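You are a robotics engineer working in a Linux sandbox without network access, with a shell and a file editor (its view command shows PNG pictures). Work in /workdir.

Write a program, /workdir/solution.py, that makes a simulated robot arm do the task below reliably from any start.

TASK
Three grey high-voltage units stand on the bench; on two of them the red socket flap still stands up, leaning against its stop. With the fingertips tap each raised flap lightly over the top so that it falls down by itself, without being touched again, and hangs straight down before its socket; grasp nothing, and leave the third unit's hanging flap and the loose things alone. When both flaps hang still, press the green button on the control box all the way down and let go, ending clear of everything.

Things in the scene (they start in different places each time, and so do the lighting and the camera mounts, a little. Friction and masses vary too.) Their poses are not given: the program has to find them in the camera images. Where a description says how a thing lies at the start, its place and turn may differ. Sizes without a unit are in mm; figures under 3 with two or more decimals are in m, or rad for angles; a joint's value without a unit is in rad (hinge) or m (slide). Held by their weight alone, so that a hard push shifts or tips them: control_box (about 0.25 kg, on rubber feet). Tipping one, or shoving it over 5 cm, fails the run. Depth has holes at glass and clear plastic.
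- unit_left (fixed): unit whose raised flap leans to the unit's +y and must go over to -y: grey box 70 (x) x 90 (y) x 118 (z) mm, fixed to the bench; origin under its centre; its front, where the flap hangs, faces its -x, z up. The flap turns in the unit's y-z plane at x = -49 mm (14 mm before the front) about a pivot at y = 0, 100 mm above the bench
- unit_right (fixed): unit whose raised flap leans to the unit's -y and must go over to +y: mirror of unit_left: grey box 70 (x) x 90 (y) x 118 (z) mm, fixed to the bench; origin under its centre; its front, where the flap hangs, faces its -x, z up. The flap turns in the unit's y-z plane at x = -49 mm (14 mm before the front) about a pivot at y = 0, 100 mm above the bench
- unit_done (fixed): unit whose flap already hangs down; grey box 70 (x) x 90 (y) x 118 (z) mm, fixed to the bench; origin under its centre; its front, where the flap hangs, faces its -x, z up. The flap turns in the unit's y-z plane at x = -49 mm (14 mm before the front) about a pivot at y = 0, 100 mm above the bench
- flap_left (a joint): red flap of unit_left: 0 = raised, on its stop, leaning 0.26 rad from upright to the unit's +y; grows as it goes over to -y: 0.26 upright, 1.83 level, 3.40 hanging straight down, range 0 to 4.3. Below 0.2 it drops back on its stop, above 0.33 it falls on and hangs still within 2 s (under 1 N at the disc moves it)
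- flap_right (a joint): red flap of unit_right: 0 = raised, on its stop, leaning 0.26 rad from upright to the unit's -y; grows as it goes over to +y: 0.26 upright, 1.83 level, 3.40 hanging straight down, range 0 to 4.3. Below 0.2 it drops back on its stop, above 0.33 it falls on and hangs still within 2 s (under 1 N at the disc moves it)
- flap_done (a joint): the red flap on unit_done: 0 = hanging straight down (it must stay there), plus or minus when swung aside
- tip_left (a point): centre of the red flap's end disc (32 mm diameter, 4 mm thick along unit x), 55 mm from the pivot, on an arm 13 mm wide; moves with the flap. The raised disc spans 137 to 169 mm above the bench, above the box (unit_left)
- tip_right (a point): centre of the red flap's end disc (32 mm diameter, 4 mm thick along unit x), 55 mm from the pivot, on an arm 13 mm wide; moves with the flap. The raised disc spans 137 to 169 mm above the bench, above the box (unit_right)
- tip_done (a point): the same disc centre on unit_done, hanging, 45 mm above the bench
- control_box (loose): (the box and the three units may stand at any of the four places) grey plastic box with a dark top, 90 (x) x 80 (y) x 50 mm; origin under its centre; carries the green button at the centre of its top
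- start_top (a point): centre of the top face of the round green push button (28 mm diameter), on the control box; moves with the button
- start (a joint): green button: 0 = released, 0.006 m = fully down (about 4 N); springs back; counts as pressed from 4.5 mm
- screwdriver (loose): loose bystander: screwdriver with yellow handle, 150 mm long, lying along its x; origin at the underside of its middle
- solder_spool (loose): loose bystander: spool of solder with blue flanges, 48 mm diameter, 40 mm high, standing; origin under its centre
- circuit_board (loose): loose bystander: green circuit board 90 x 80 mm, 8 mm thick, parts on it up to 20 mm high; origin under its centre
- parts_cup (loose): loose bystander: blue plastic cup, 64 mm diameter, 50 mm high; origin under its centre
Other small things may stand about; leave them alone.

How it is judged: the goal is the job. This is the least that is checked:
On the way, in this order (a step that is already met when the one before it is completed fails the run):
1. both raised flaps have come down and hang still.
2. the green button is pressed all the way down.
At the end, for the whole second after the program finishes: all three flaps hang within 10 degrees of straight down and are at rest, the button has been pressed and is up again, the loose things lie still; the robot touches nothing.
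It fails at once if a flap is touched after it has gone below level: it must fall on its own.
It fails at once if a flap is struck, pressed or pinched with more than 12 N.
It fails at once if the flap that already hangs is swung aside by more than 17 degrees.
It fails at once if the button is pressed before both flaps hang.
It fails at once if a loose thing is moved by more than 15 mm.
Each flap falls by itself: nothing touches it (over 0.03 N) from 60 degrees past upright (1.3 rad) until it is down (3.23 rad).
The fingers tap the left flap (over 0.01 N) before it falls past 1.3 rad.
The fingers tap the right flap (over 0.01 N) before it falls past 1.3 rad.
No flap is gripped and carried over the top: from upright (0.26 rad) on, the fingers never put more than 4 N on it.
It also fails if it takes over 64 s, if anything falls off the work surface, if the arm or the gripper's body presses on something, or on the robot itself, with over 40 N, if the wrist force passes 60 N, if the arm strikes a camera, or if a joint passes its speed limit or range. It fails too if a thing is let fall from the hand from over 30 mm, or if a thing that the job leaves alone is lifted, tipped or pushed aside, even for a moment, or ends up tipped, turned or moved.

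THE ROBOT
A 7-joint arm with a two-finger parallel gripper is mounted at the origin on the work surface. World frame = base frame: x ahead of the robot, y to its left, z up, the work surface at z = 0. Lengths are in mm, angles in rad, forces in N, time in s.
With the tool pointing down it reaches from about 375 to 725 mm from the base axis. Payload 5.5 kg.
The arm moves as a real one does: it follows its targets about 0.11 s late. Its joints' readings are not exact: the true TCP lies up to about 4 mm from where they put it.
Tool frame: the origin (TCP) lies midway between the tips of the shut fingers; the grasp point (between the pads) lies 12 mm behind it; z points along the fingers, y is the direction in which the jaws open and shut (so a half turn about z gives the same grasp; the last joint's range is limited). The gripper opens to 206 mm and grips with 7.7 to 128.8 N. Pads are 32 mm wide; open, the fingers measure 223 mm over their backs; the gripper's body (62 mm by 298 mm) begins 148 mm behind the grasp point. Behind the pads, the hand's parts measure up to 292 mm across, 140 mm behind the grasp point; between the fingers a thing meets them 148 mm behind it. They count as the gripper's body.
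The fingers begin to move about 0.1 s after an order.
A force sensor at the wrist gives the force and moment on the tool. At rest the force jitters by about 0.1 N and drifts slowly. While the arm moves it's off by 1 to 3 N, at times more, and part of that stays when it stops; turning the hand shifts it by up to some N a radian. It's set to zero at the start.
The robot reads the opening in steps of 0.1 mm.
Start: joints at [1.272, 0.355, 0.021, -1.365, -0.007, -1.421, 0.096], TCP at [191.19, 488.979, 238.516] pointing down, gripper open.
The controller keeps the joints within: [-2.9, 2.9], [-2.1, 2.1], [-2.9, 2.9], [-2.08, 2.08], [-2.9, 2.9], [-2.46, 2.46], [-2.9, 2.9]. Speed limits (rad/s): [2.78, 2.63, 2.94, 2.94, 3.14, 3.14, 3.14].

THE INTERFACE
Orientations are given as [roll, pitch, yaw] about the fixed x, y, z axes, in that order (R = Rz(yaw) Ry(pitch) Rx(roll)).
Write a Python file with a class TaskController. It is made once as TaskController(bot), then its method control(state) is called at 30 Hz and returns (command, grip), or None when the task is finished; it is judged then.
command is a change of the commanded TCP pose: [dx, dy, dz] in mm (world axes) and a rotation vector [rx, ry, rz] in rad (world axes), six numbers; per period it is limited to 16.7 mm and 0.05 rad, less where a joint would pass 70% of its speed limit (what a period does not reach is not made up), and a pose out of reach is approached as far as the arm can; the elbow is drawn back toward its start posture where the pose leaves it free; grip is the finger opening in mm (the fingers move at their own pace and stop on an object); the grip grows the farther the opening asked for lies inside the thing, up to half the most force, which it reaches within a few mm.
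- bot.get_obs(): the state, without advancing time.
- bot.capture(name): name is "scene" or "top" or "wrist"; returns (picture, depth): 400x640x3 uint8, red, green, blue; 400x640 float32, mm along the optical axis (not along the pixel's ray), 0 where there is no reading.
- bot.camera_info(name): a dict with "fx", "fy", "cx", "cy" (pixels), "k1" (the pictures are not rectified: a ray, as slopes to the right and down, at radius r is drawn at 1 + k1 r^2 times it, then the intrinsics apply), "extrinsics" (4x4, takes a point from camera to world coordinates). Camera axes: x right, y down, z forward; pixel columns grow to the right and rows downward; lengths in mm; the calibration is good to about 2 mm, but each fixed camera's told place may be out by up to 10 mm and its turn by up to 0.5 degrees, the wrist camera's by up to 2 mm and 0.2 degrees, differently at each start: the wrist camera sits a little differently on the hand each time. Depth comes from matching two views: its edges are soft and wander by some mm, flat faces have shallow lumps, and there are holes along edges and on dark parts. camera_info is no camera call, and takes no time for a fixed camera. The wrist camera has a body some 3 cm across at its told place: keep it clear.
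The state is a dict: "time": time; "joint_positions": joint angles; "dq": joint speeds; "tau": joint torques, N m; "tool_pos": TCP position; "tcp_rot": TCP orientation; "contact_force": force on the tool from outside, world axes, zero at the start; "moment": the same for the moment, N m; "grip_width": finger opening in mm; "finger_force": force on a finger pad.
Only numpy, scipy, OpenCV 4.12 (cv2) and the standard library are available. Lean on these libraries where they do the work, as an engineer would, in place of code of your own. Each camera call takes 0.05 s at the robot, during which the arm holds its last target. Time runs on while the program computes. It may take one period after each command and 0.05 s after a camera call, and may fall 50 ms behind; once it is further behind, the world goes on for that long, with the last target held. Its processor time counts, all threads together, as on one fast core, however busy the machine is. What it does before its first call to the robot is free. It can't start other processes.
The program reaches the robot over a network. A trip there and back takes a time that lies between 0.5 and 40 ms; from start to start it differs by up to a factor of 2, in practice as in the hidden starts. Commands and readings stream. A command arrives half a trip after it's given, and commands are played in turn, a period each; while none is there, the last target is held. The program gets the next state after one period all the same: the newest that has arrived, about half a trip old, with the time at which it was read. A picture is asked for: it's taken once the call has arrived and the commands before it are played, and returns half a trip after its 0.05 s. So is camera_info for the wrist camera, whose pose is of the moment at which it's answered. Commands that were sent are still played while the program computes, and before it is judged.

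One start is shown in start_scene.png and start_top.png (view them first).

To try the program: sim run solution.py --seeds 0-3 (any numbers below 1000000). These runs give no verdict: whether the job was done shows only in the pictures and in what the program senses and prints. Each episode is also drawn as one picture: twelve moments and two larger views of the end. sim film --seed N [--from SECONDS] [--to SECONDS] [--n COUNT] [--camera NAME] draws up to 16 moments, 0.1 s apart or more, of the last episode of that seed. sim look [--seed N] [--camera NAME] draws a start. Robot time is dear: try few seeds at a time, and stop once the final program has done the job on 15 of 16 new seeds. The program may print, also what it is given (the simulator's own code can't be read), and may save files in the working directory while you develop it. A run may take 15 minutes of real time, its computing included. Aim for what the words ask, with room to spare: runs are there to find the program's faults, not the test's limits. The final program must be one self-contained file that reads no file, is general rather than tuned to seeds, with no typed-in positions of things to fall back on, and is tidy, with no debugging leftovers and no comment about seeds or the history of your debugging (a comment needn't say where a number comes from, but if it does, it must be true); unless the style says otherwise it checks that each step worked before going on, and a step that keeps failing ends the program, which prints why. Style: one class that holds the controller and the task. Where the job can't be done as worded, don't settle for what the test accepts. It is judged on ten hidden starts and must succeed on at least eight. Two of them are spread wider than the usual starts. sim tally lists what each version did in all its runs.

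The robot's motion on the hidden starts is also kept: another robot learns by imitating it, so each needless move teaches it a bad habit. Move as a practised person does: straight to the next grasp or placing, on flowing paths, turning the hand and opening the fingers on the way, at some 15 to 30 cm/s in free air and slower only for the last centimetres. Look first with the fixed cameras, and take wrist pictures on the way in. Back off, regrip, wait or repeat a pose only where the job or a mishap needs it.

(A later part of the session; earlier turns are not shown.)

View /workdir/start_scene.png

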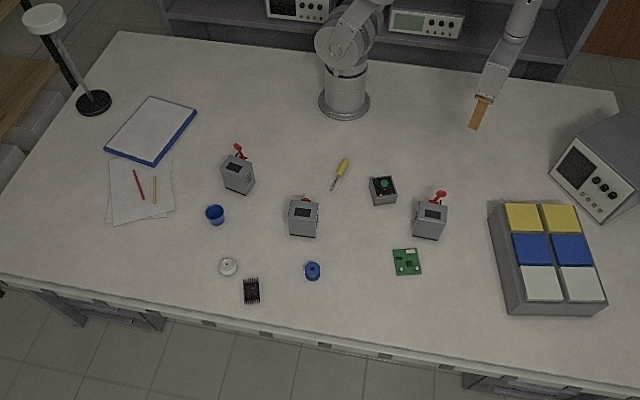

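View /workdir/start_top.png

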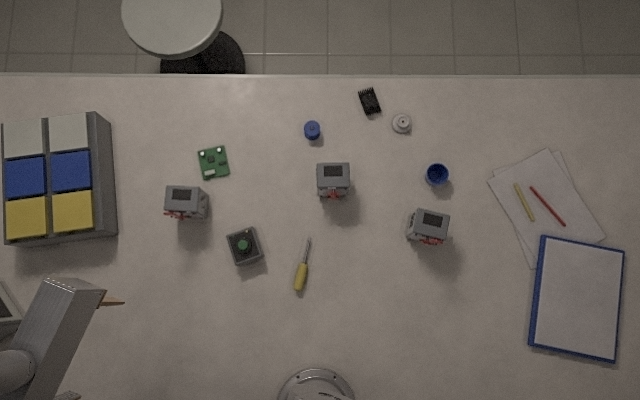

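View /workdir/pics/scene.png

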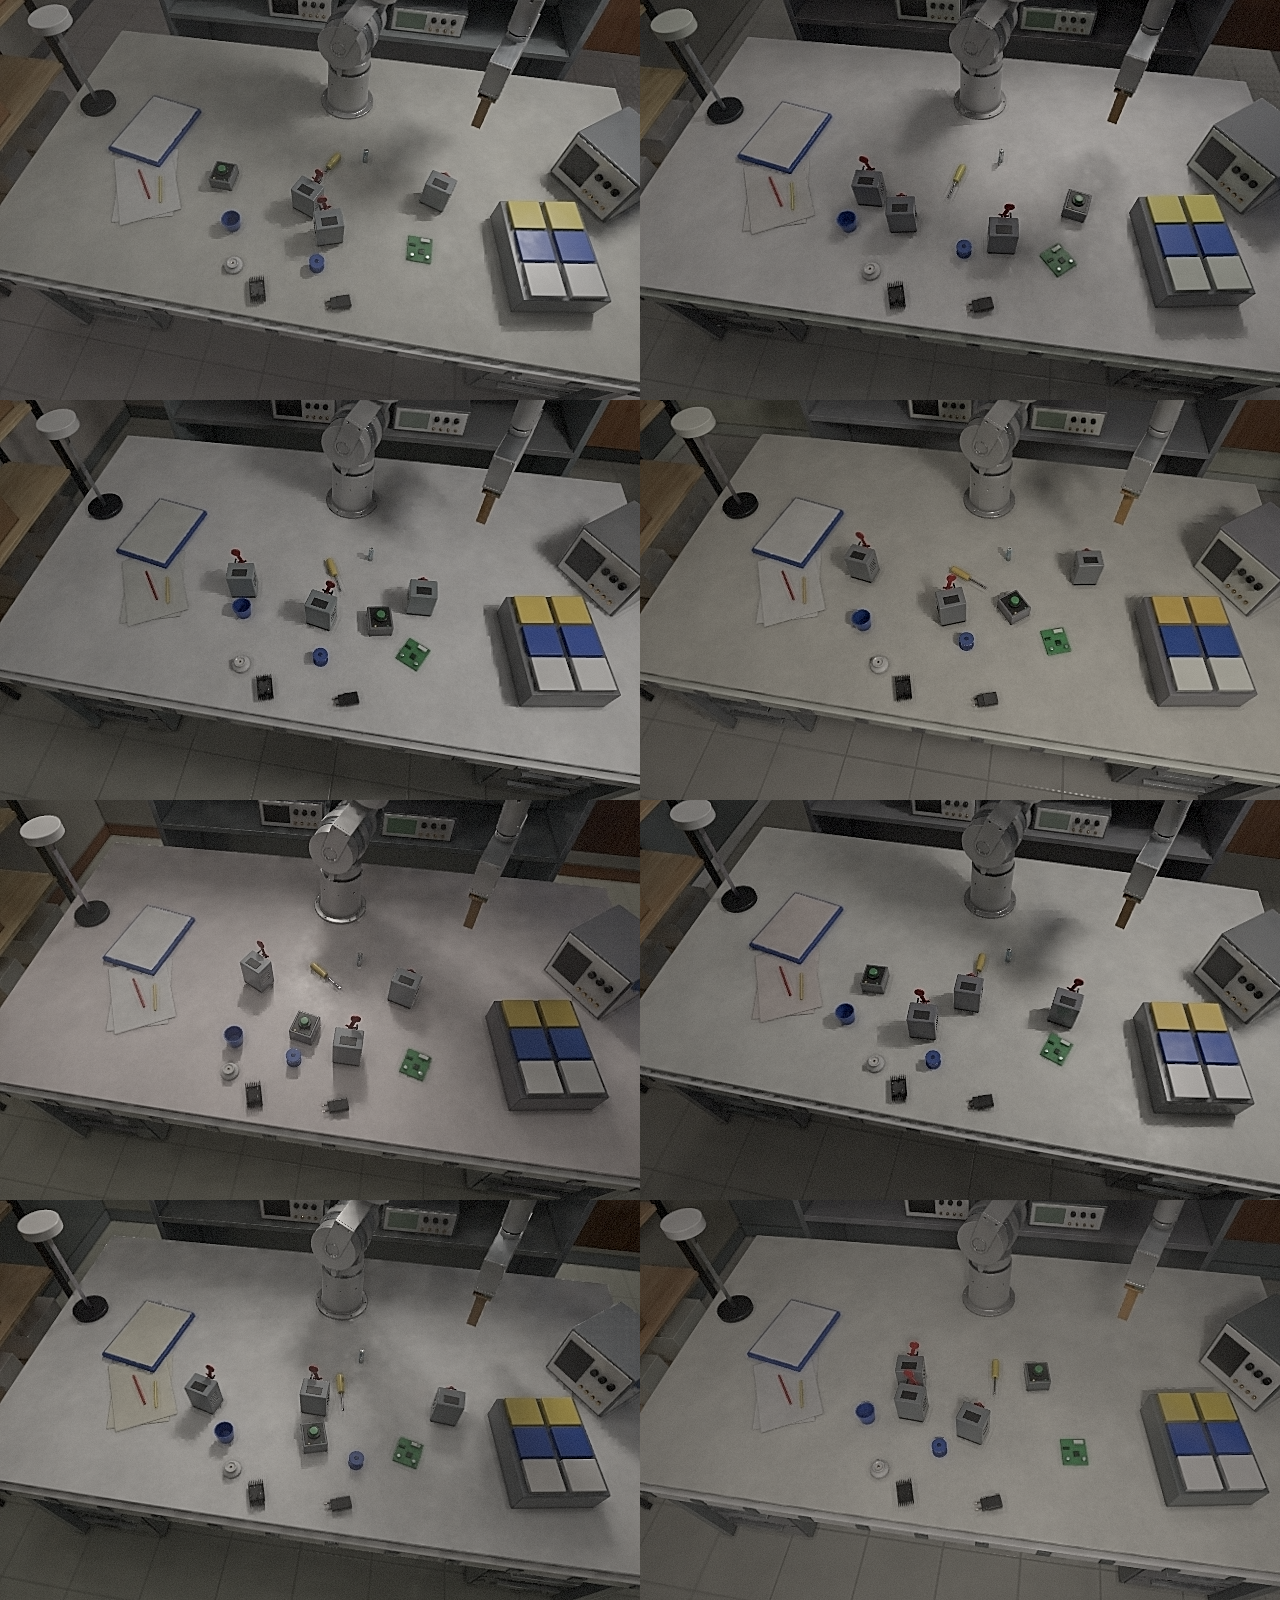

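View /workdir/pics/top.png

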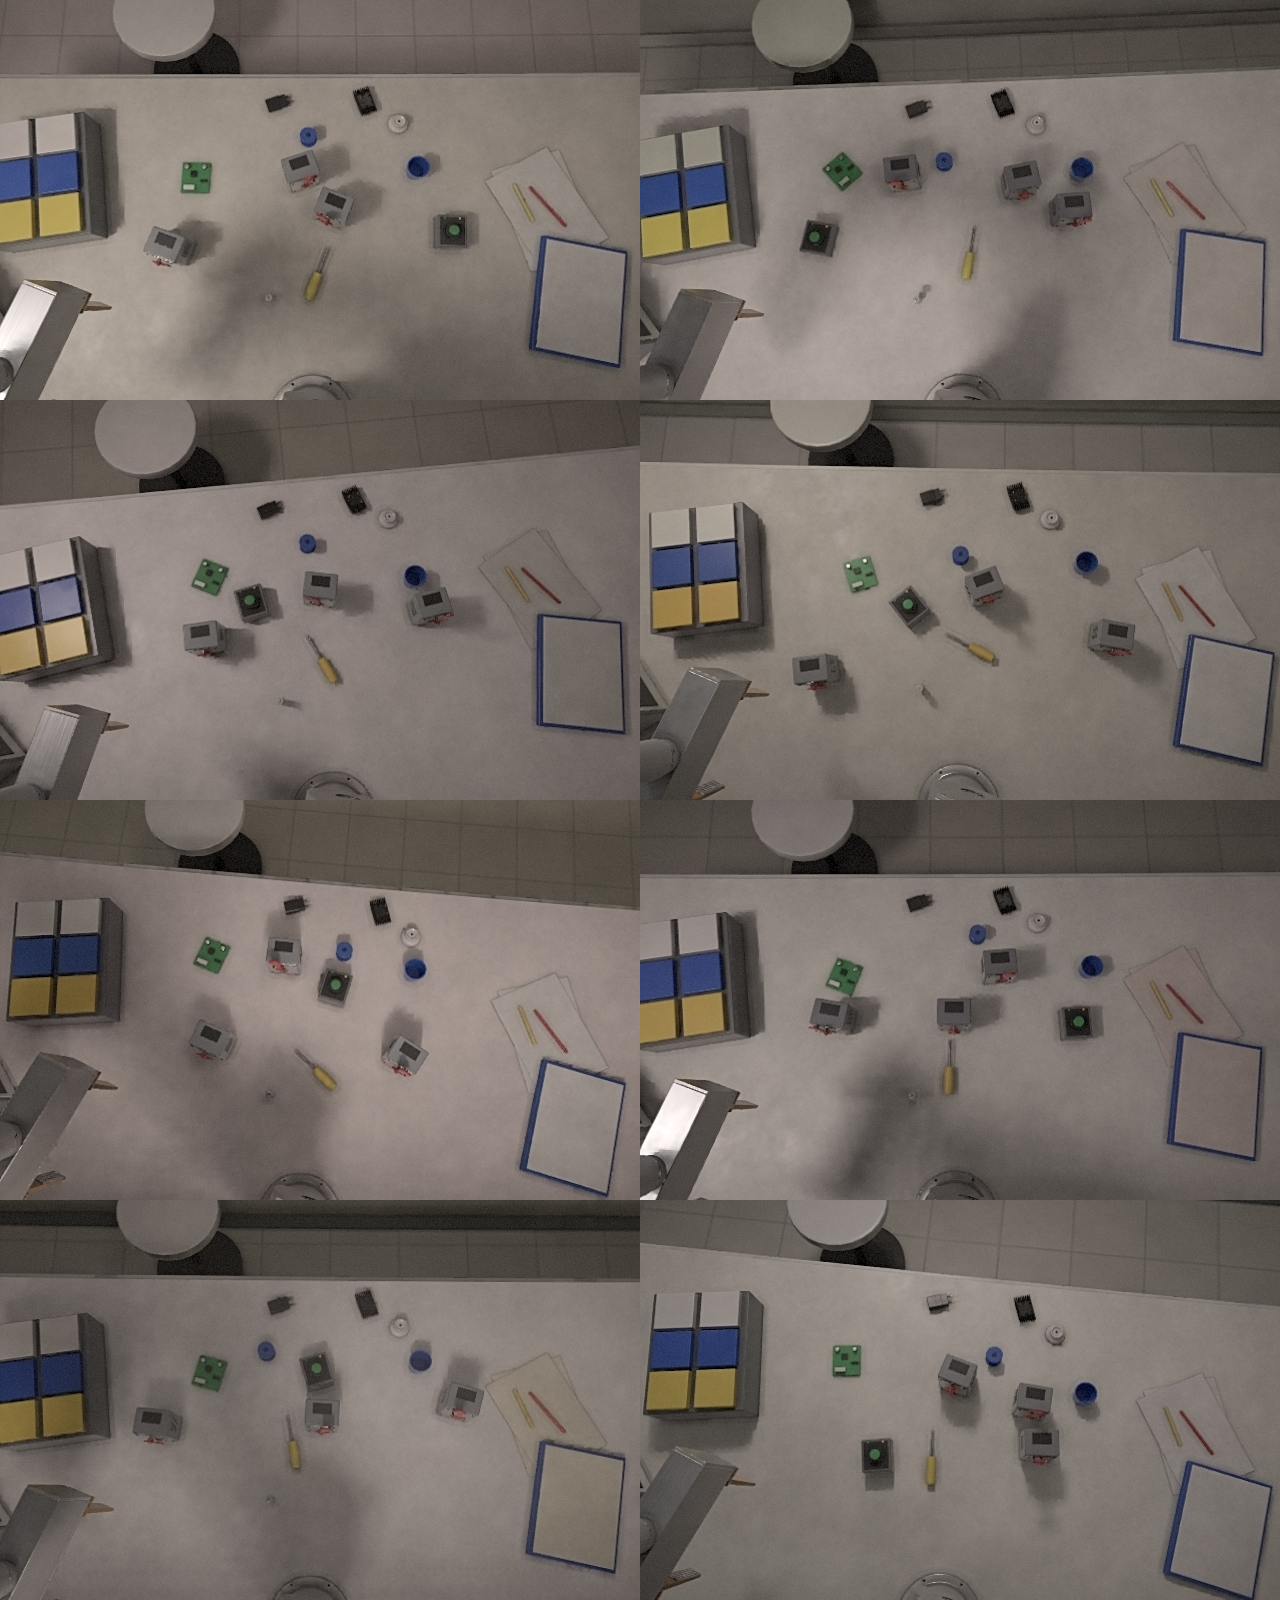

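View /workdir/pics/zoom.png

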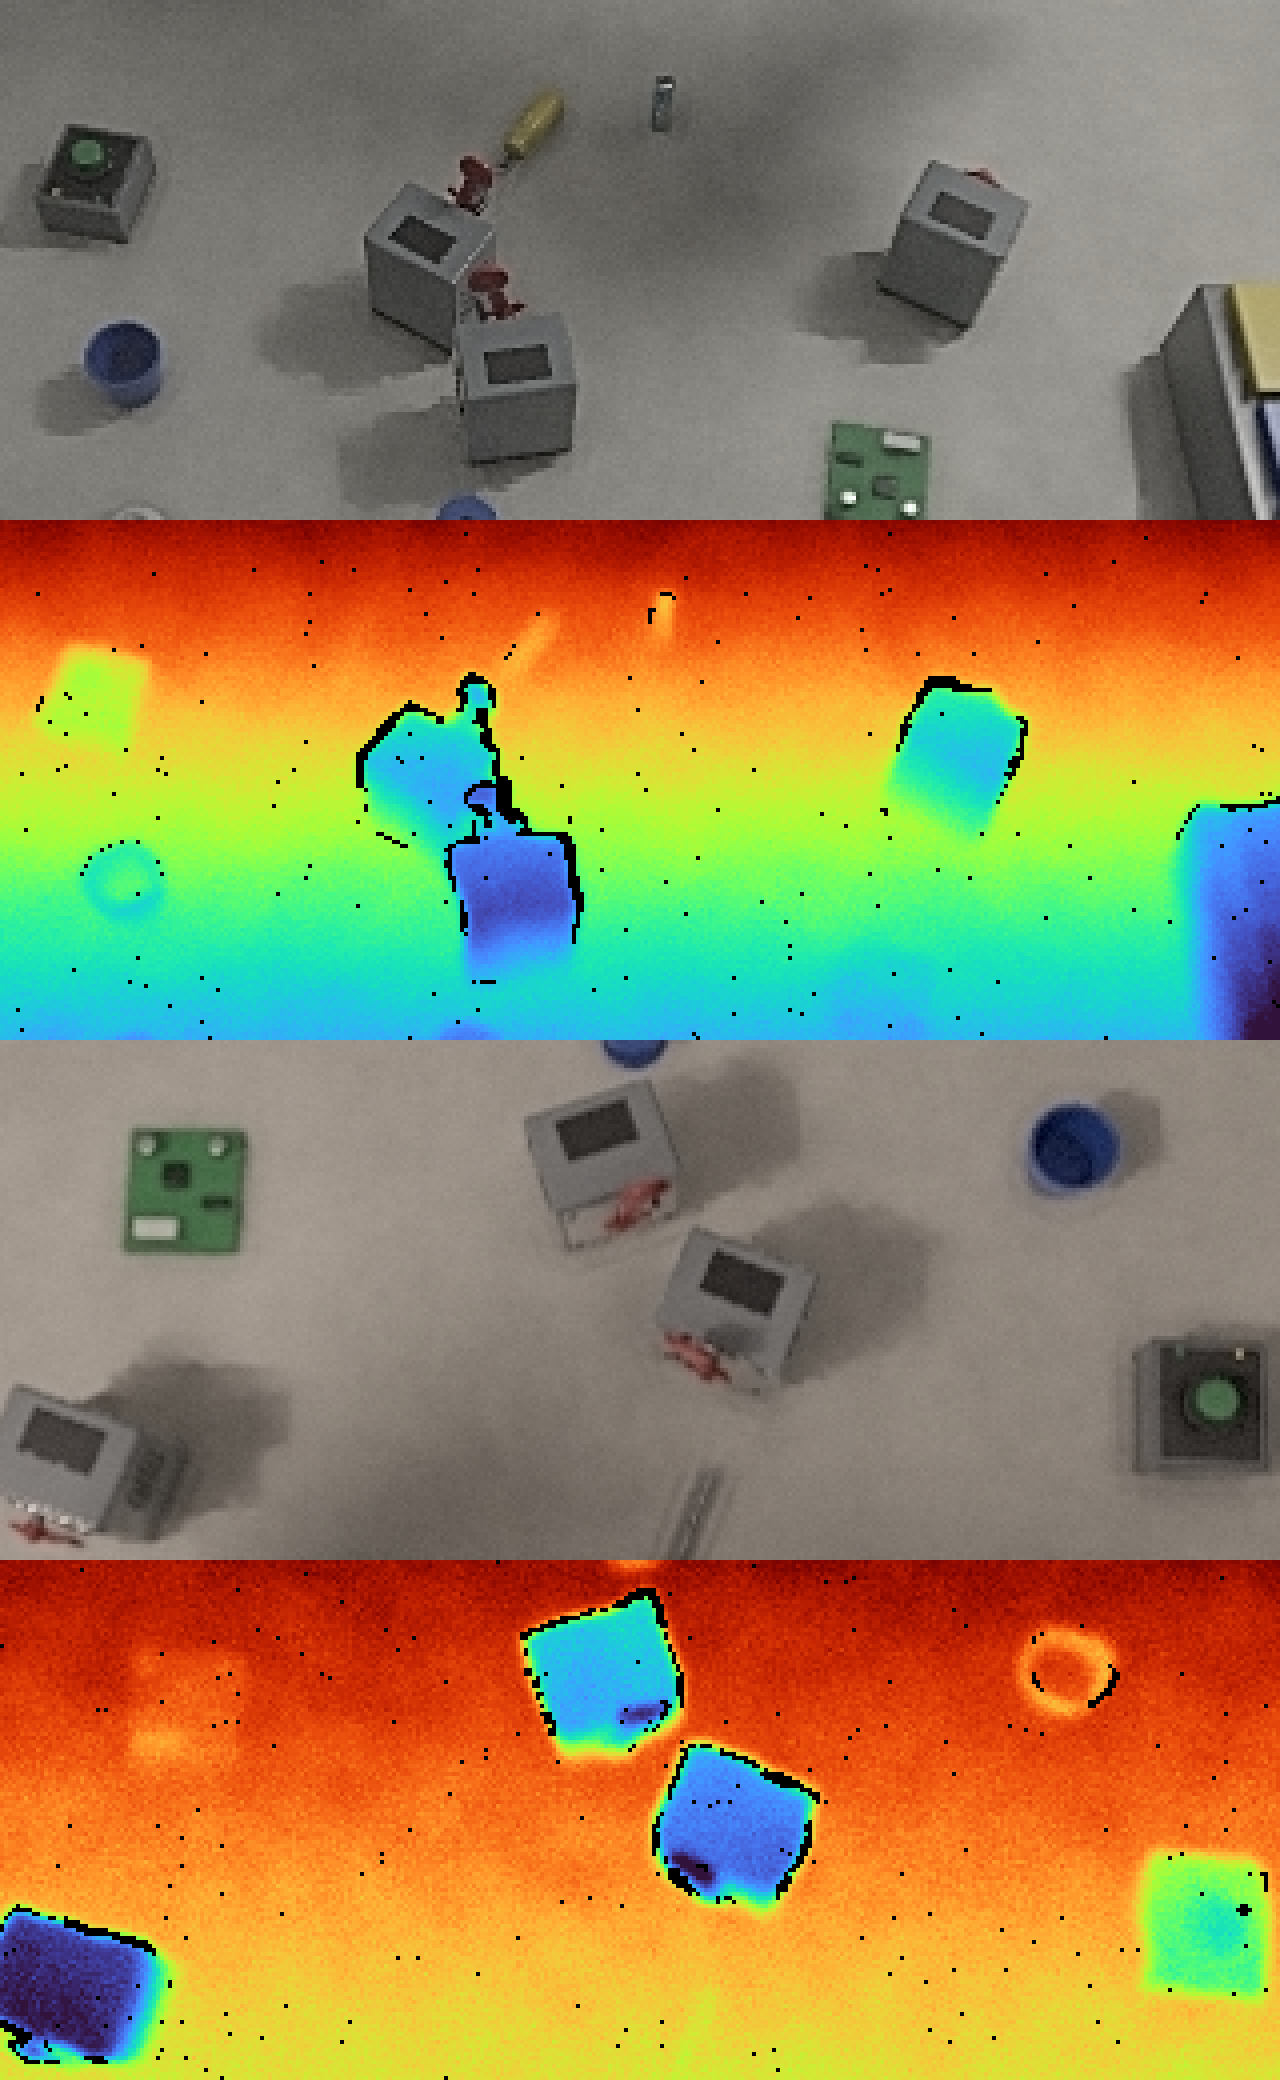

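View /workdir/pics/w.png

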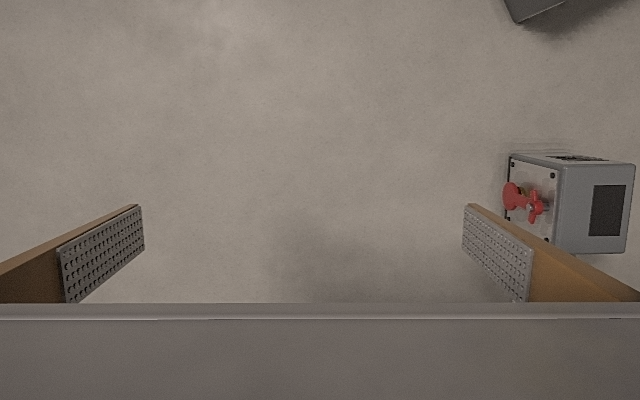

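```bash
cd /workdir; cat > p.py <<'E'
import pickle,numpy as np,cv2
np.set_printoptions(precision=1,suppress=True,linewidth=160)
def cloud(z,c):
    v,u=np.indices(z.shape); x=(u-c['cx'])/c['fx']; y=(v-c['cy'])/c['fy']; r=x*x+y*y; s=1
    for _ in range(4): s=1/(1+c['k1']*r*s*s)
    T=np.array(c['extrinsics']); P=np.dstack([x*s*z,y*s*z,z])@T[:3,:3].T+T[:3,3]; P[z==0]=np.nan; return P
if __name__=='__main__':
  for i in range(8):
    d=pickle.load(open(f'data/s{i}.pkl','rb'))
    for n in ('top','scene'):
        im,z,c=d[n]; P=cloud(z,c)
        ws=(P[...,0]>150)&(np.hypot(P[...,0],P[...,1])<850)
        m=ws&(abs(P[...,2])<30); Q=P[m][::7]; k=np.ones(len(Q),bool); A=np.c_[Q[:,:2],np.ones(len(Q))]
        for _ in range(3): w=np.linalg.lstsq(A[k],Q[k,2])[0]; e=Q[:,2]-A@w; k=abs(e)<6
        P[...,2]-=P[...,:2]@w[:2]+w[2]
        print(i,n,'plane',w*[1000,1000,1],e[k].std().round(1))
        f=im.astype(float); red=(f[...,0]>1.4*f[...,1])&(f[...,0]>1.4*f[...,2])&(f[...,0]-f[...,1]>12)
        gr=(f[...,1]>1.2*f[...,0])&(f[...,1]>1.15*f[...,2])&(f[...,1]-f[...,0]>12)&ws&(P[...,2]>40)&(P[...,2]<80)
        print('   green',gr.sum(),np.median(P[gr],0),P[gr].std(0))
        m=cv2.morphologyEx((ws&(abs(P[...,2]-118)<9)&~red).astype('u1'),cv2.MORPH_OPEN,np.ones((2,2)))&(abs(P[...,2]-118)<9)
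        N,L=cv2.connectedComponents(m)
        for l in range(1,N):
            q=P[L==l]
            if len(q)<150: continue
            ce,(a,b),an=cv2.minAreaRect(q[:,:2].astype('f4'))
            if a>b: a,b,an=b,a,an+90
            an=(an+90)%180-90; t=np.radians(an); R=np.array([[np.cos(t),-np.sin(t)],[np.sin(t),np.cos(t)]])
            loc=(P[...,:2]-ce)@R; hi=(P[...,2]>135)&(P[...,2]<180)&(abs(loc[...,0])<65)&(abs(loc[...,1])<40)
            print('   ',len(q),np.array([*ce,a,b,an,np.median(q[:,2])]),q.mean(0)[:2],'hi',hi.sum(),(hi&red).sum(),np.median(loc[hi],0) if hi.any() else '')
E
python3 p.py
```

```text
0 top plane [-0.4  0.2  3.2] 2.8
   green 91 [ 485.4 -378.7   66.1] [7.  7.2 3.5]
    673 [646.6  24.2  70.1  79.   17.2 117.5] [648.7  26. ] hi 40 39 [-40.1 -10.9]
    693 [545.  -59.2  70.   80.2 -26.8 117.5] [545.3 -58. ] hi 30 27 [-42.6  12.5]
    1055 [528.4 640.7 102.8 104.7   8.4 116. ] [518.8 628.2] hi 0 0 
    773 [445.4 372.2  66.2  84.6 -18.8 119.3] [444.8 368.7] hi 0 0 
0 scene plane [-7.3  4.7 20.1] 2.9
   green 38 [ 478.6 -371.8   69.8] [7.  7.6 3.6]
    344 [442.  378.6  72.2  72.4  71.5 118.3] [449.2 376.5] hi 0 0 
    341 [543.2 -47.9  66.3  84.8 -20.1 117.2] [549.6 -49.6] hi 12 12 [-51.4   7.1]
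    595 [521.  628.   75.3 150.7  50.5 116.6] [522.5 637.7] hi 0 0 
    421 [642.7  31.9  65.8  80.   19.5 117.7] [646.6  31.8] hi 20 16 [-58.4 -16.5]
1 top plane [-3.5  4.7 -1.2] 2.9
   green 89 [475.8 392.4  71.8] [7.3 7.7 3.8]
    574 [643.  150.4  61.7  80.6   5.6 117.1] [643.8 150.6] hi 36 34 [-41.2  21. ]
    618 [ 605.3 -174.1   66.2   81.8   14.   116.9] [ 606.3 -174.2] hi 0 0 
    726 [ 522.4 -304.6   69.9   84.4   -2.6  116.8] [ 521.6 -303.3] hi 9 8 [-44.4 -21.2]
    1013 [507.5 657.  100.2 105.3  12.1 116.1] [498.5 645. ] hi 0 0 
1 scene plane [-1.4  0.7 -2.6] 3.0
   green 3 [498.6 373.6  68.1] [1.2 3.2 2.2]
    251 [ 539.7 -317.7   70.6   77.1    5.4  112.7] [ 546.4 -315.7] hi 19 17 [-56.  -11.4]
    351 [ 631.4 -184.2   65.4   75.8   10.9  116.6] [ 633.3 -183. ] hi 0 0 
    604 [532.8 643.1  98.9 110.9  12.8 118.7] [527.5 629.2] hi 0 0 
    459 [663.4 142.4  62.1  82.4   5.2 117.5] [667.1 141.8] hi 19 19 [-56.7  13.9]
2 top plane [ 3.6 -0.6  4.8] 2.8
   green 63 [594.  171.2  67.4] [6.6 6.  3.8]
    602 [600.1 -28.6  69.6  80.4  -5.9 118.5] [599.5 -27.8] hi 22 10 [-42.2  17.2]
    634 [ 518.1 -319.3   71.1   82.3    9.5  116.4] [ 521.8 -319.2] hi 0 0 
    1005 [513.9 623.4  78.2 135.3  52.8 116.4] [519.9 628.7] hi 0 0 
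    656 [498.8 294.9  59.8  82.4   2.7 118.1] [497.  293.3] hi 0 0 
2 scene plane [-4.4  5.  -1.5] 2.9
   green 66 [581.7 182.2  69.1] [9.3 7.5 3.6]
    340 [ 516.9 -300.7   67.3   83.1    9.4  116.5] [ 521.7 -298.4] hi 12 12 [-57.5 -19.9]
    348 [496.1 308.1  68.8  78.1   0.4 116.2] [500.1 308.3] hi 0 0 
    389 [595.5 -10.2  74.1  84.3  -9.4 115.9] [598.7 -10.2] hi 15 15 [-53.5  10.7]
    513 [523.  657.   96.6 105.   15.  116.7] [517. 644.] hi 0 0 
3 top plane [ 0.1 -6.2  4.7] 2.8
   green 87 [532.  142.6  68.4] [7.7 7.  3.9]
    618 [580.3 -66.9  63.2  80.2  18.1 117.3] [581.3 -65.5] hi 23 21 [-36.4   6.5]
    1156 [517.6 634.  100.6 114.3   8.6 116.1] [511.9 624.6] hi 0 0 
    753 [ 453.6 -403.9   69.5   82.4  -14.7  116.7] [ 454.  -402.2] hi 1 1 [-42.6 -18.1]
    781 [347.1 378.4  65.1  85.9   3.9 117.9] [347.1 377.8] hi 0 0 
3 scene plane [-0.6 -5.2 -4.5] 3.0
   green 72 [535.  149.2  68.3] [9.8 8.2 3.8]
    275 [ 464.6 -398.4   60.6   81.9   -8.5  115.5] [ 465.5 -397.8] hi 9 9 [-58.2 -20.4]
    298 [356.9 385.4  70.   79.2   8.9 116.3] [358.4 385.1] hi 0 0 
    293 [591.8 -57.1  66.   70.5  27.5 115.8] [595.6 -56.6] hi 15 15 [-58.  20.]
    590 [524.2 648.5  98.7 113.1   9.2 116.9] [519.6 637. ] hi 0 0 
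4 top plane [ -0.3   0.4 -12.1] 2.9
   green 88 [617.6 -36.4  70.7] [7.3 7.3 3.7]
    571 [682.3 108.9  66.4  79.4   3.6 117.4] [684.6 108. ] hi 32 32 [-40.   18.1]
    996 [517.9 649.1 100.8 105.2  11.6 118. ] [508.  635.5] hi 0 0 
    762 [429.8 277.6  71.5  83.2 -16.5 117.9] [430.8 276.3] hi 0 0 
    766 [ 429.7 -236.4   71.6   83.   -34.6  117.1] [ 430.2 -236.2] hi 19 13 [-42.6 -18.8]
4 scene plane [-6.4 -2.1 21. ] 3.0
   green 1 [626.6 -46.1  67.1] [0. 0. 0.]
    284 [ 447.2 -237.4   61.9   79.8  -35.5  117.1] [ 447.8 -238.3] hi 3 3 [-59.6 -37.5]
    329 [437.6 274.8  68.4  74.5 -18.5 118.2] [443.  273.9] hi 0 0 
    578 [525.9 646.4 101.1 106.3 -74.7 116. ] [519.9 634.4] hi 0 0 
    411 [687.2 110.   67.5  74.1  -1.7 117.3] [692.2 109.2] hi 16 16 [-52.3   9.2]
5 top plane [-0.8 -1.2 -7.7] 2.8
   green 92 [ 496.8 -341.8   67. ] [7.5 8.2 4.5]
    592 [ 652.1 -130.7   61.5   79.1    0.8  115.8] [ 653.  -130.3] hi 37 32 [-40.3 -16.3]
    1103 [532.2 643.7 107.8 118.4 -82.9 117.6] [516.5 628.4] hi 0 0 
    827 [515.2 321.6  70.5  90.1  -8.8 118.6] [514.5 318.6] hi 0 0 
    589 [518.6  -2.9  63.7  71.3  -1.2 116.5] [516.7  -1.6] hi 0 0 
5 scene plane [-4.5 -4.9 13.2] 2.9
   green 56 [ 504.  -350.5   63.2] [12.1  8.5  5.8]
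    355 [531.  -10.2  72.2  75.7  -1.1 116.9] [535.5  -8.6] hi 0 0 
    395 [523.8 312.8  75.2  78.3  73.3 118. ] [528.4 311.8] hi 0 0 
    429 [ 661.5 -130.9   68.9   77.9    5.1  117.8] [ 666.  -129.4] hi 17 17 [-56.9 -18.9]
    583 [524.1 641.   94.  106.7  11.6 113.8] [519.9 632.2] hi 0 0 
6 top plane [ 2.  -6.   0.8] 2.8
   green 60 [659.7 -12.6  69.6] [6.  5.8 3. ]
    699 [ 569.3 -401.    67.3   85.   -14.3  116.9] [ 571.1 -400.3] hi 34 25 [-40.  12.]
    1186 [514.7 642.1 101.7 109.7   9.1 115.6] [506.9 632.6] hi 0 0 
    673 [525.7 -32.8  66.1  78.8   0.2 118.4] [526.9 -33.5] hi 16 0 [-36.   -5.4]
    740 [497.3 409.2  67.4  83.   -7.2 116.6] [496.9 407.5] hi 0 0 
6 scene plane [ 3.2  0.3 -4.2] 3.0
   green 26 [672.3  -9.9  71.2] [5.  5.7 2.6]
    387 [ 583.  -393.6   73.4   80.   -16.8  117.1] [ 588.3 -391.8] hi 10 10 [-55.6  -1.2]
    355 [540.9 -23.3  70.4  75.4   9.4 116.1] [543.8 -23.4] hi 14 14 [-56.8  -6.3]
    424 [508.9 415.9  72.6  79.1   0.6 117.2] [512.2 415. ] hi 0 0 
    535 [523.3 651.2  91.9 107.1  18.6 115.4] [520.6 637.2] hi 0 0 
7 top plane [ 7.5 -2.2 -5.2] 2.8
   green 96 [396.5 212.4  67.4] [7.3 7.3 3.4]
    604 [628.7  16.5  68.   76.5 -11.9 116.4] [628.4  14.5] hi 0 0 
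    1121 [519.  642.5 100.7 111.6   9.5 117.2] [510.8 631.3] hi 0 0 
    652 [ 580.3 -192.8   71.9   79.6   -7.1  116.1] [ 582.2 -191.7] hi 30 24 [-38.7 -12.5]
    754 [ 467.8 -216.7   73.9   83.6   12.9  118. ] [ 463.5 -216.4] hi 9 9 [-48.3  13.6]
7 scene plane [-6.9  0.1  8.9] 2.9
   green 38 [391.1 222.7  67.4] [7.4 5.9 3. ]
    235 [ 460.5 -205.3   68.5   69.8    1.1  117.7] [ 462.5 -201.2] hi 45 42 [51.2  8. ]
    425 [ 578.4 -175.9   72.3   80.3   -5.1  116.4] [ 581.2 -175.5] hi 24 23 [-59.8 -25.5]
    560 [521.  656.3  97.9 106.7  16.9 116.6] [517. 642.] hi 0 0 
    422 [628.8  29.   67.3  79.  -15.9 117.7] [633.7  29.3] hi 0 0
```

```bash
cd /workdir; cat > v2.py <<'E'
from p import *
def proj(P,c):
    T=np.array(c['extrinsics']); q=(P-T[:3,3])@T[:3,:3]; s=q[...,:2]/q[...,2:]; s=s*(1+c['k1']*(s*s).sum(-1,keepdims=True)); return (s*[c['fx'],c['fy']]+[c['cx'],c['cy']]).astype('f4')
out=[]
for i,ce in ((0,(445,372)),(3,(350,380)),(6,(500,410))):
    d=pickle.load(open(f'data/s{i}.pkl','rb')); im,z,c=d['wrist']; P=cloud(z,c)
    m=(np.hypot(P[...,0]-ce[0],P[...,1]-ce[1])<70)&(abs(P[...,2]-118)<6)&(im[...,0]<1.2*im[...,1])
    print(np.median(P[m][:,2]),P[m][:,2].std(),np.nanmedian(P[50:150,200:400,2]),cv2.minAreaRect(P[m][:,:2].astype('f4')))
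    g=(np.arange(600)-300)/4; X,Y=np.meshgrid(g+ce[0],g+ce[1]); uv=proj(np.dstack([X,Y,X*0+np.median(P[m][:,2])]),c)
    o=cv2.remap(im,uv,None,cv2.INTER_CUBIC); out.append(o)
    gr=cv2.GaussianBlur(o[...,1],(0,0),2); N,L=cv2.connectedComponents((gr<80).astype('u1')); l=L[300,340]
    print(cv2.minAreaRect(np.c_[X[L==l],Y[L==l]].astype('f4')))
cv2.imwrite('pics/o.png',np.hstack(out)[...,::-1])
E
python3 v2.py
```

View /workdir/pics/o.png

```text
114.48334814560013 0.9789366579561802 -2.3502280046965893 ((437.67083740234375, 368.210693359375), (99.93540954589844, 94.23403930664062), 45.68256378173828)
((448.0802307128906, 364.2322998046875), (51.18565368652344, 31.25779151916504), 69.99031066894531)
113.48595630462154 1.8191383321542107 -5.014817555571767 ((343.95867919921875, 379.5812683105469), (75.80987548828125, 98.90629577636719), 10.114520072937012)
((349.875, 379.875), (149.75, 149.75), 90.0)
116.02814551388457 1.221995034799643 -0.23433588304976638 ((474.21014404296875, 414.9327392578125), (88.93998718261719, 34.3731575012207), 76.2274398803711)
((499.875, 409.875), (149.75, 149.75), 90.0)
```

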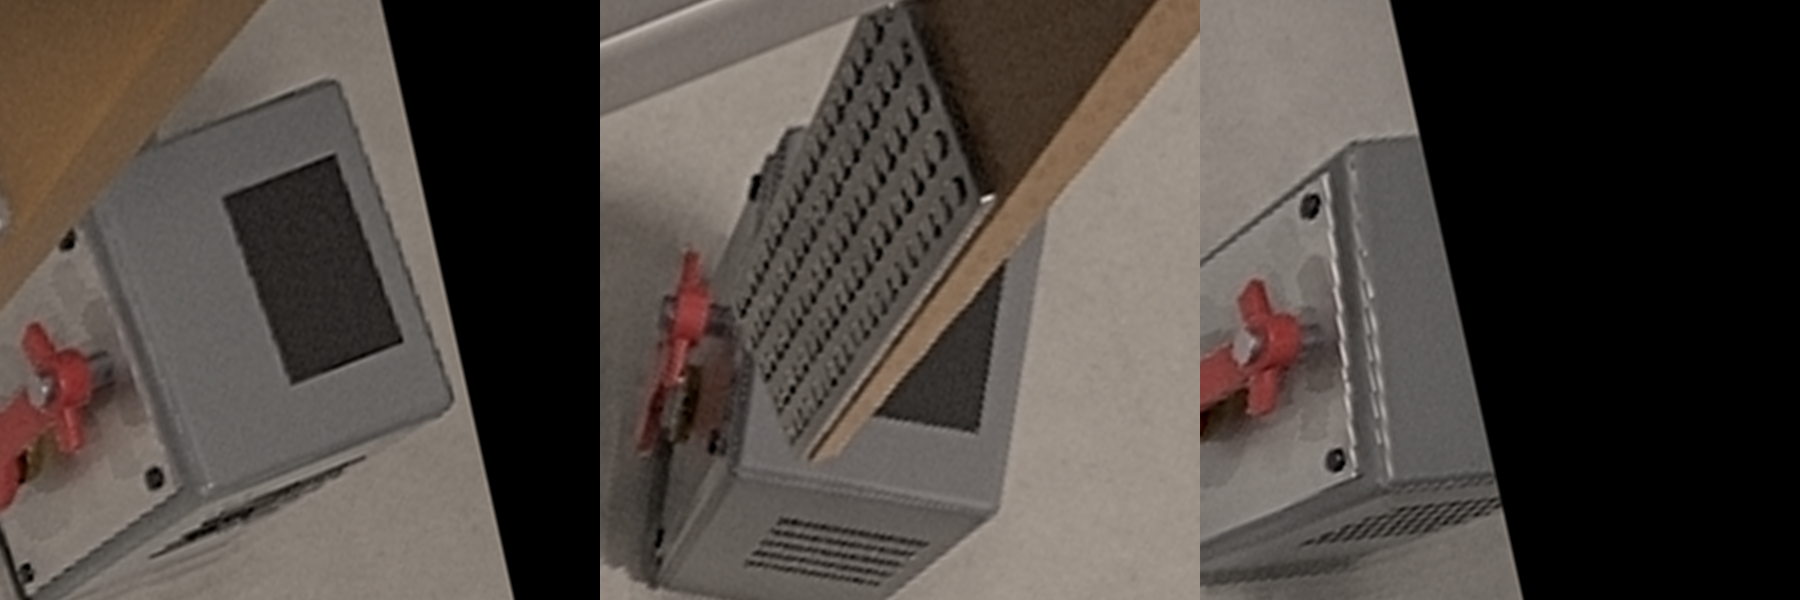

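```bash
cd /workdir; cat > solution.py <<'E'
"""Tap two raised socket flaps over the top, let them settle, then press the green button.

The fixed cameras find the units and the button; one wrist picture on the way in refines each.
A unit is located by the dark panel on its top. Lengths in mm, angles in rad, forces in N.
"""
from itertools import permutations
from types import SimpleNamespace

import cv2
import numpy as np
from scipy.spatial.transform import Rotation

PERIOD = 1 / 30
UP = np.array([0.0, 0.0, 1.0])

# A unit, in its own frame.
UNIT_DEPTH, UNIT_WIDTH, UNIT_HEIGHT = 70.0, 90.0, 118.0
PANEL_X, PANEL_DEPTH, PANEL_WIDTH = 12.0, 30, 50
FLAP_X, PIVOT_Z, FLAP_LENGTH, FLAP_LEAN = -49.0, 100.0, 55.0, 0.26
DISC_RADIUS, ARM_WIDTH, FLAP_THICKNESS = 16.0, 13.0, 4.0

# The button.
BUTTON_RADIUS, BUTTON_TRAVEL = 14.0, 6.0
BUTTON_HEIGHTS = (45.0, 90.0)

# Motion of the fingertips.
REACH_INNER, REACH_OUTER = 400.0, 830.0  # transits stay outside the one, the search inside the other
CRUISE_Z = 202.0  # clears a raised flap
TAP_Z = 144.0  # below the raised disc's centre, well above the box
STROKE_START, STROKE_END = 60.0, 2.0  # from the pivot, toward the side the flap leans to
PRESS_GAP = 9.0  # the slow, force-guarded descent begins this far above the button
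RETREAT = 70.0
SPEED, TAP_SPEED, PRESS_SPEED = 280.0, 70.0, 15.0
ACCELERATION, TURN_SPEED = 800.0, 1.2

SETTLE_TIME = 2.3  # a falling flap hangs still within 2 s
PRESS_FORCE = 7.0  # the button's spring alone gives about 4 N
COLLISION_FORCE = 25.0
ATTEMPTS = 3


class TaskController:
    """The task is a generator that yields one command per period; a failed step raises RuntimeError."""

    def __init__(self, bot):
        cv2.setNumThreads(1)
        self.bot = bot
        self.state = bot.get_obs()
        self.cameras = {name: bot.camera_info(name) for name in ("top", "scene", "wrist")}
        self.hand_eye = np.linalg.inv(self._tool_pose(self.state)) @ self.cameras["wrist"]["extrinsics"]
        self.position = np.array(self.state["tool_pos"], float)  # as commanded
        self.yaw = float(self.state["tcp_rot"][2])  # as commanded
        self.survey_error = np.zeros(3)  # wrist camera's estimate less the fixed cameras'
        self.last_tap_time = 0.0
        self.commands = self._task()

    def control(self, state):
        self.state = state
        try:
            return next(self.commands, None)
        except RuntimeError as reason:
            print(f"Stopped: {reason}")
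            return None

    # ------------------------------------------------------------------ task

    def _task(self):
        units, button = self._survey()

        def tour_length(order):
            stops = [self.position, *(point for unit in order for point in self._stroke(unit)), button]
            return np.linalg.norm(np.diff(stops, axis=0), axis=1).sum()

        for unit in min(permutations(units), key=tour_length):
            yield from self._tap(unit)
        yield from self._press(button)
        print("Both flaps are down and the button has been pressed.")

    # ------------------------------------------------------------ perception

    def _survey(self):
        """Find the two units with raised flaps, and the button, with the fixed cameras."""
        for _ in range(ATTEMPTS):
            top, scene = self._capture("top"), self._capture("scene")
            self._level(top)
            self._level(scene)
            units, button = self._find_units(top), self._find_button(top)
            for unit in units:
                sightings = [(top, unit)]
                twin = self._locate_unit(scene, unit.origin, unit.yaw, 0.2)
                if twin:
                    sightings.append((scene, twin))
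                left, right, hanging = np.mean([self._flap_scores(*s) for s in sightings], axis=0)
                unit.side = 1 if left > right else -1
                unit.raised = max(left, right) - hanging
                unit.origin = np.mean([seen.origin for _, seen in sightings], axis=0)
            raised = sorted((u for u in units if u.raised > 0), key=lambda u: -u.raised)[:2]
            if len(raised) == 2 and button is not None:
                return raised, button
        raise RuntimeError("the fixed cameras do not show two raised flaps and the green button")

    def _level(self, view):
        """Correct a fixed camera's tilt and height so that the bench comes out at z = 0."""
        rows, columns = np.mgrid[:view.depth.shape[0]:5, :view.depth.shape[1]:5]
        points = self._points(view, rows.ravel(), columns.ravel())
        bench = points[self._in_reach(points) & (abs(points[:, 2]) < 35)]
        for tolerance in (12, 6, 6):
            centre = bench.mean(axis=0)
            normal = np.linalg.svd(bench - centre, full_matrices=False)[2][2]
            bench = bench[abs((bench - centre) @ normal) < tolerance]
        turn = Rotation.from_rotvec(np.cross(normal * np.sign(normal[2]), UP)).as_matrix()
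        view.pose[:3, :3] = turn @ view.pose[:3, :3]
        view.pose[:3, 3] = turn @ (view.pose[:3, 3] - centre) + centre * [1, 1, 0]

    def _find_units(self, view):
        """Find the flat patches at a unit's height that carry a dark panel."""
        points = self._points(view, *np.nonzero(view.depth))
        tops = points[self._in_reach(points) & (abs(points[:, 2] - UNIT_HEIGHT) < 10)]
        cell = 6.0
        edges = np.arange(-REACH_OUTER, REACH_OUTER, cell)
        occupied = np.histogram2d(tops[:, 0], tops[:, 1], [edges, edges])[0] > 0
        cover = cv2.blur(occupied.astype(np.float32), (11, 11))

        def points_on_top(unit):
            local = (tops - unit.origin) @ self._turn(unit.yaw)
            return np.all(abs(local[:, :2]) < [UNIT_DEPTH / 2, UNIT_WIDTH / 2], axis=1).sum()

        units = []
        while cover.max() > 0.5:
            i, j = np.unravel_index(cover.argmax(), cover.shape)
            cv2.circle(cover, (int(j), int(i)), int(UNIT_DEPTH / cell), 0, -1)
            unit = self._locate_unit(view, np.array([edges[i], edges[j], 0.0]), 0.0, np.pi / 2)
            if unit and all(np.linalg.norm(unit.origin - u.origin) > UNIT_DEPTH / 2 for u in units):
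                turned = SimpleNamespace(origin=self._on_unit(unit, [2 * PANEL_X, 0, 0]), yaw=unit.yaw + np.pi)
                units.append(max(unit, turned, key=points_on_top))
        return units

    def _locate_unit(self, view, origin, yaw, yaw_spread):
        """Fit the dark panel near a guessed unit pose. Returns the unit's pose, or None."""
        half, border = 70, 6
        template = np.pad(np.zeros((PANEL_WIDTH + 1, PANEL_DEPTH + 1), np.float32), border, constant_values=1)
        template = cv2.GaussianBlur(template, (0, 0), 1.5)
        y, x = np.mgrid[-half:half + 1, -half:half + 1]
        guess = SimpleNamespace(origin=origin, yaw=yaw)
        plane = self._on_unit(guess, np.dstack([x + PANEL_X, y, np.full(x.shape, UNIT_HEIGHT)]))
        grey = cv2.cvtColor(view.picture, cv2.COLOR_RGB2GRAY).astype(np.float32)
        patch = cv2.remap(grey, self._project(view, plane), None, cv2.INTER_LINEAR,
                          borderMode=cv2.BORDER_REPLICATE)

        def match(angle):
            warp = cv2.getRotationMatrix2D((half, half), np.degrees(angle), 1)
            turned = cv2.warpAffine(patch, warp, patch.shape, flags=cv2.INTER_LINEAR | cv2.WARP_INVERSE_MAP,
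                                    borderMode=cv2.BORDER_REPLICATE)
            _, score, _, corner = cv2.minMaxLoc(cv2.matchTemplate(turned, template, cv2.TM_CCOEFF_NORMED))
            warp[:, 2] += warp[:, :2] @ corner
            return score, warp.astype(np.float32)

        angles = np.linspace(-yaw_spread, yaw_spread, 2 * round(yaw_spread / 0.15) + 1)
        _, warp = max(map(match, angles), key=lambda result: result[0])
        try:
            score, warp = cv2.findTransformECC(template, patch, warp, cv2.MOTION_EUCLIDEAN,
                                               (cv2.TERM_CRITERIA_COUNT, 15, 0), None, 5)
        except cv2.error:
            return None
        if score < 0.8:
            return None
        centre = warp @ [PANEL_DEPTH / 2 + border, PANEL_WIDTH / 2 + border, 1] - half
        panel = self._on_unit(guess, [centre[0] + PANEL_X, centre[1], 0])
        yaw += float(np.arctan2(warp[1, 0], warp[0, 0]))
        return SimpleNamespace(origin=panel - self._turn(yaw) @ [PANEL_X, 0, 0], yaw=yaw, score=score)

    def _flap_scores(self, view, unit):
        """How well the red in a picture fits a flap that leans to +y, leans to -y, or hangs (0 to 1)."""
        shapes = [[self._project(view, self._on_unit(unit, part)) for part in self._flap_parts(angle)]
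                  for angle in (FLAP_LEAN, -FLAP_LEAN, np.pi)]
        corners = np.vstack([part for shape in shapes for part in shape])
        left, top, width, height = np.add(cv2.boundingRect(corners), [-4, -4, 8, 8]).tolist()
        crop = cv2.getRectSubPix(view.picture, (width, height), (left + (width - 1) / 2, top + (height - 1) / 2))
        red = np.clip((self._dominance(crop, 0) - 0.14) / 0.25, 0, 1)
        scores, fine = [], 4
        for shape in shapes:
            drawn = np.zeros((height * fine, width * fine), np.float32)
            for part in shape:
                cv2.fillConvexPoly(drawn, cv2.convexHull(((part - [left, top] + 0.5) * fine).astype(np.int32)), 1)
            drawn = cv2.GaussianBlur(cv2.resize(drawn, (width, height), interpolation=cv2.INTER_AREA), (0, 0), 0.8)
            scores.append(cv2.matchTemplate(red, drawn[1:-1, 1:-1], cv2.TM_CCORR_NORMED).max())
        return np.array(scores)

    @staticmethod
    def _flap_parts(angle):
        """Outline points of the flap's disc and arm in the unit's frame, turned from upright toward +y."""
        around = np.linspace(0, 2 * np.pi, 16, endpoint=False)
        disc = np.c_[DISC_RADIUS * np.cos(around), FLAP_LENGTH + DISC_RADIUS * np.sin(around)]
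        arm = [(y, z) for y in (-ARM_WIDTH / 2, ARM_WIDTH / 2) for z in (-ARM_WIDTH / 2, FLAP_LENGTH)]
        turn = Rotation.from_rotvec([-angle, 0, 0])
        return [turn.apply([(x, y, z) for y, z in outline for x in (-FLAP_THICKNESS / 2, FLAP_THICKNESS / 2)])
                + [FLAP_X, 0, PIVOT_Z] for outline in (disc, arm)]

    def _find_button(self, view):
        """The centre of the green, button-sized disc at a button's height, or None."""
        green = (self._dominance(cv2.blur(view.picture, (3, 3)), 1) > 0.12).astype(np.uint8)
        count, labels, stats, _ = cv2.connectedComponentsWithStats(green)
        best, best_misfit = None, 5.0
        for label in range(1, count):
            if stats[label, cv2.CC_STAT_AREA] < 25:
                continue
            points = self._points(view, *np.nonzero(labels == label))
            if len(points) < 10:
                continue
            height, eye = np.median(points[:, 2]), view.pose[:3, 3]
            face = eye + (points - eye) * (height - eye[2]) / (points[:, 2:] - eye[2])
            (x, y), radius = cv2.minEnclosingCircle(face[:, :2].astype(np.float32))
            centre, misfit = np.array([x, y, height]), abs(radius - BUTTON_RADIUS)
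            if BUTTON_HEIGHTS[0] < height < BUTTON_HEIGHTS[1] and self._in_reach(centre) and misfit < best_misfit:
                best, best_misfit = centre, misfit
        return best

    # -------------------------------------------------- cameras and geometry

    def _capture(self, name):
        """A picture with its depth, intrinsics and camera pose."""
        picture, depth = self.bot.capture(name)
        self.state = self.bot.get_obs()
        info = self.cameras[name]
        pose = self._tool_pose(self.state) @ self.hand_eye if name == "wrist" else info["extrinsics"]
        return SimpleNamespace(picture=picture, depth=depth, pose=pose, k1=info["k1"],
                               focal=np.array([info["fx"], info["fy"]]), centre=np.array([info["cx"], info["cy"]]))

    @staticmethod
    def _points(view, rows, columns):
        """World points of those of the given pixels that have a depth."""
        depth = view.depth[rows, columns]
        slopes = (np.c_[columns, rows] - view.centre) / view.focal
        slopes /= 1 + view.k1 * (slopes ** 2).sum(axis=1, keepdims=True)
        local = np.c_[slopes * depth[:, None], depth][depth > 0]
        return local @ view.pose[:3, :3].T + view.pose[:3, 3]

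    @staticmethod
    def _project(view, points):
        """Pixel (column, row) of world points."""
        local = (points - view.pose[:3, 3]) @ view.pose[:3, :3]
        slopes = local[..., :2] / local[..., 2:]
        slopes *= 1 + view.k1 * (slopes ** 2).sum(axis=-1, keepdims=True)
        return (slopes * view.focal + view.centre).astype(np.float32)

    @staticmethod
    def _dominance(picture, channel):
        """By what share one colour channel exceeds the other two, damped in the dark."""
        planes = list(cv2.split(picture.astype(np.float32)))
        own = planes.pop(channel)
        return (own - np.maximum(*planes)) / (own + 15)

    @staticmethod
    def _in_reach(points):
        return (points[..., 0] > 0) & (np.hypot(points[..., 0], points[..., 1]) < REACH_OUTER)

    @staticmethod
    def _tool_pose(state):
        pose = np.eye(4)
        pose[:3, :3] = Rotation.from_euler("xyz", state["tcp_rot"]).as_matrix()
        pose[:3, 3] = state["tool_pos"]
        return pose

    @staticmethod
    def _turn(yaw):
        return Rotation.from_rotvec(yaw * UP).as_matrix()

    def _on_unit(self, unit, points):
        """World coordinates of points given in a unit's frame."""
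        return np.asarray(points) @ self._turn(unit.yaw).T + unit.origin
E
cat > off.py <<'E'
import pickle,sys,glob,time,numpy as np, solution as S
np.set_printoptions(precision=2,suppress=True,linewidth=160)
class B:
    def __init__(s,d): s.d=d
    def get_obs(s): return s.d['obs']
    def camera_info(s,n): return s.d[n][2]
    def capture(s,n): return s.d[n][:2]
class T(S.TaskController):
    def _flap_scores(s,v,u):
        r=super()._flap_scores(v,u); print('    ',u.origin,round(np.degrees(u.yaw),1),round(getattr(u,'score',-1),2),r); return r
for f in sorted(glob.glob('data/s*.pkl')):
    t=T(B(pickle.load(open(f,'rb')))); t0=time.process_time(); u,b=t._survey(); print(f,[(x.origin,x.side,round(float(x.raised),2)) for x in u],b,time.process_time()-t0)
E
OPENBLAS_NUM_THREADS=1 python3 off.py
```

```text
     [650.7   27.68   0.  ] 18.8 0.99 [0.48 0.96 0.35]
     [638.26  31.68   0.  ] 18.6 0.98 [0.36 0.85 0.23]
     [449.32 375.02   0.  ] -20.6 0.98 [0.5  0.86 0.79]
     [436.89 376.26   0.  ] -20.3 0.98 [0.22 0.21 0.23]
     [547.37 -57.56   0.  ] -22.9 0.98 [0.91 0.58 0.45]
     [535.54 -54.1    0.  ] -22.2 0.96 [0.86 0.37 0.21]
data/s0.pkl [(array([644.48,  29.68,   0.  ]), -1, 0.61), (array([541.46, -55.83,   0.  ]), 1, 0.56)] [ 487.12 -379.53   65.31] 0.11005486699999997
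     [ 523.04 -304.68    0.  ] 2.1 0.99 [0.66 0.89 0.37]
     [ 536.61 -320.57    0.  ] 2.5 0.97 [0.3  0.89 0.16]
     [ 610.11 -173.98    0.  ] 9.6 0.98 [0.74 0.46 0.86]
     [ 623.85 -189.52    0.  ] 9.4 0.97 [0.32 0.31 0.33]
     [644.01 154.07   0.  ] 4.7 0.98 [0.93 0.55 0.37]
     [656.53 138.34   0.  ] 6.3 0.94 [0.88 0.23 0.18]
data/s1.pkl [(array([650.27, 146.21,   0.  ]), 1, 0.63), (array([ 529.82, -312.63,    0.  ]), -1, 0.62)] [476.3  393.32  69.73] 0.09348218799999997
     [ 523.9  -319.05    0.  ] 8.1 0.98 [0.83 0.83 0.53]
     [ 511.63 -306.54    0.  ] 8.7 0.99 [0.32 0.91 0.19]
     [603.68 -25.81   0.  ] -11.9 0.98 [0.91 0.36 0.24]
     [590.19 -14.06   0.  ] -12.1 0.98 [0.89 0.3  0.17]
     [502.35 298.63   0.  ] 2.5 0.98 [0.42 0.86 0.68]
     [488.04 309.19   0.  ] 2.6 0.98 [0.3  0.29 0.31]
data/s2.pkl [(array([596.93, -19.94,   0.  ]), 1, 0.7), (array([ 517.77, -312.8 ,    0.  ]), -1, 0.51)] [595.08 170.38  65.98] 0.08682779999999996
     [349.33 381.5    0.  ] 9.3 0.98 [0.39 0.72 0.75]
     [347.68 385.94   0.  ] 10.8 0.95 [0.3  0.3  0.32]
     [ 455.8  -408.69    0.  ] -9.8 0.99 [0.75 0.85 0.49]
     [ 457.34 -404.02    0.  ] -9.1 0.98 [0.36 0.9  0.2 ]
     [586.2  -64.82   0.  ] 22.5 0.99 [0.87 0.37 0.38]
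     [586.11 -59.13   0.  ] 22.8 0.98 [0.94 0.31 0.2 ]
data/s3.pkl [(array([586.16, -61.97,   0.  ]), 1, 0.61), (array([ 456.57, -406.36,    0.  ]), -1, 0.53)] [533.2  143.29  66.36] 0.09283817799999994
     [432.99 283.62   0.  ] -18.4 0.98 [0.55 0.86 0.88]
     [429.99 275.29   0.  ] -17.8 0.97 [0.25 0.25 0.27]
     [687.8  113.95   0.  ] -0.0 0.95 [0.93 0.5  0.32]
     [683.69 108.61   0.  ] 0.7 0.85 [0.88 0.27 0.18]
     [ 433.37 -237.55    0.  ] -28.4 0.98 [0.64 0.88 0.46]
     [ 435.1  -241.63    0.  ] -27.9 0.95 [0.37 0.79 0.21]
data/s4.pkl [(array([685.74, 111.28,   0.  ]), 1, 0.66), (array([ 434.24, -239.59,    0.  ]), -1, 0.5)] [618.4  -35.91  70.67] 0.08747632100000002
     [519.94 322.55   0.  ] -12.3 0.98 [0.77 0.66 0.5 ]
     [518.95 311.65   0.  ] -10.3 0.97 [0.85 0.25 0.15]
     [ 653.2  -129.62    0.  ] 3.6 0.99 [0.58 0.91 0.36]
     [ 657.39 -135.5     0.  ] 4.2 0.98 [0.28 0.9  0.19]
     [520.25  -3.42   0.  ] -1.4 0.99 [0.74 0.73 0.89]
     [523.73 -11.91   0.  ] 0.2 0.98 [0.31 0.31 0.32]
data/s5.pkl [(array([ 655.29, -132.56,    0.  ]), -1, 0.63), (array([519.45, 317.1 ,   0.  ]), 1, 0.49)] [ 497.1  -343.07   66.29] 0.08868684299999996
     [499.21 412.48   0.  ] -5.9 0.98 [0.45 0.76 0.86]
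     [504.57 416.51   0.  ] -5.7 0.97 [0.28 0.27 0.3 ]
     [527.75 -29.58   0.  ] -3.2 0.95 [0.5  0.93 0.48]
     [534.57 -28.19   0.  ] -2.5 0.89 [0.24 0.84 0.14]
     [ 569.15 -403.37    0.  ] -14.0 0.96 [0.91 0.34 0.28]
     [ 577.89 -402.45    0.  ] -14.4 0.96 [0.86 0.35 0.22]
data/s6.pkl [(array([ 573.52, -402.91,    0.  ]), 1, 0.63), (array([531.16, -28.89,   0.  ]), -1, 0.58)] [660.01 -12.88  69.52] 0.087273461
     [ 468.86 -218.99    0.  ] 6.1 0.97 [0.88 0.46 0.58]
     [ 454.51 -207.67    0.  ] 4.9 0.97 [0.92 0.36 0.19]
     [634.67  18.07   0.  ] -15.4 0.99 [0.5  0.77 0.85]
     [622.37  27.59   0.  ] -16.3 0.98 [0.31 0.33 0.35]
     [ 584.72 -191.7     0.  ] -3.2 0.99 [0.58 0.94 0.33]
     [ 570.79 -181.6     0.  ] -3.3 0.98 [0.39 0.96 0.22]
data/s7.pkl [(array([ 577.75, -186.65,    0.  ]), -1, 0.67), (array([ 461.69, -213.33,    0.  ]), 1, 0.51)] [396.81 212.41  66.15] 0.08863134299999997
```

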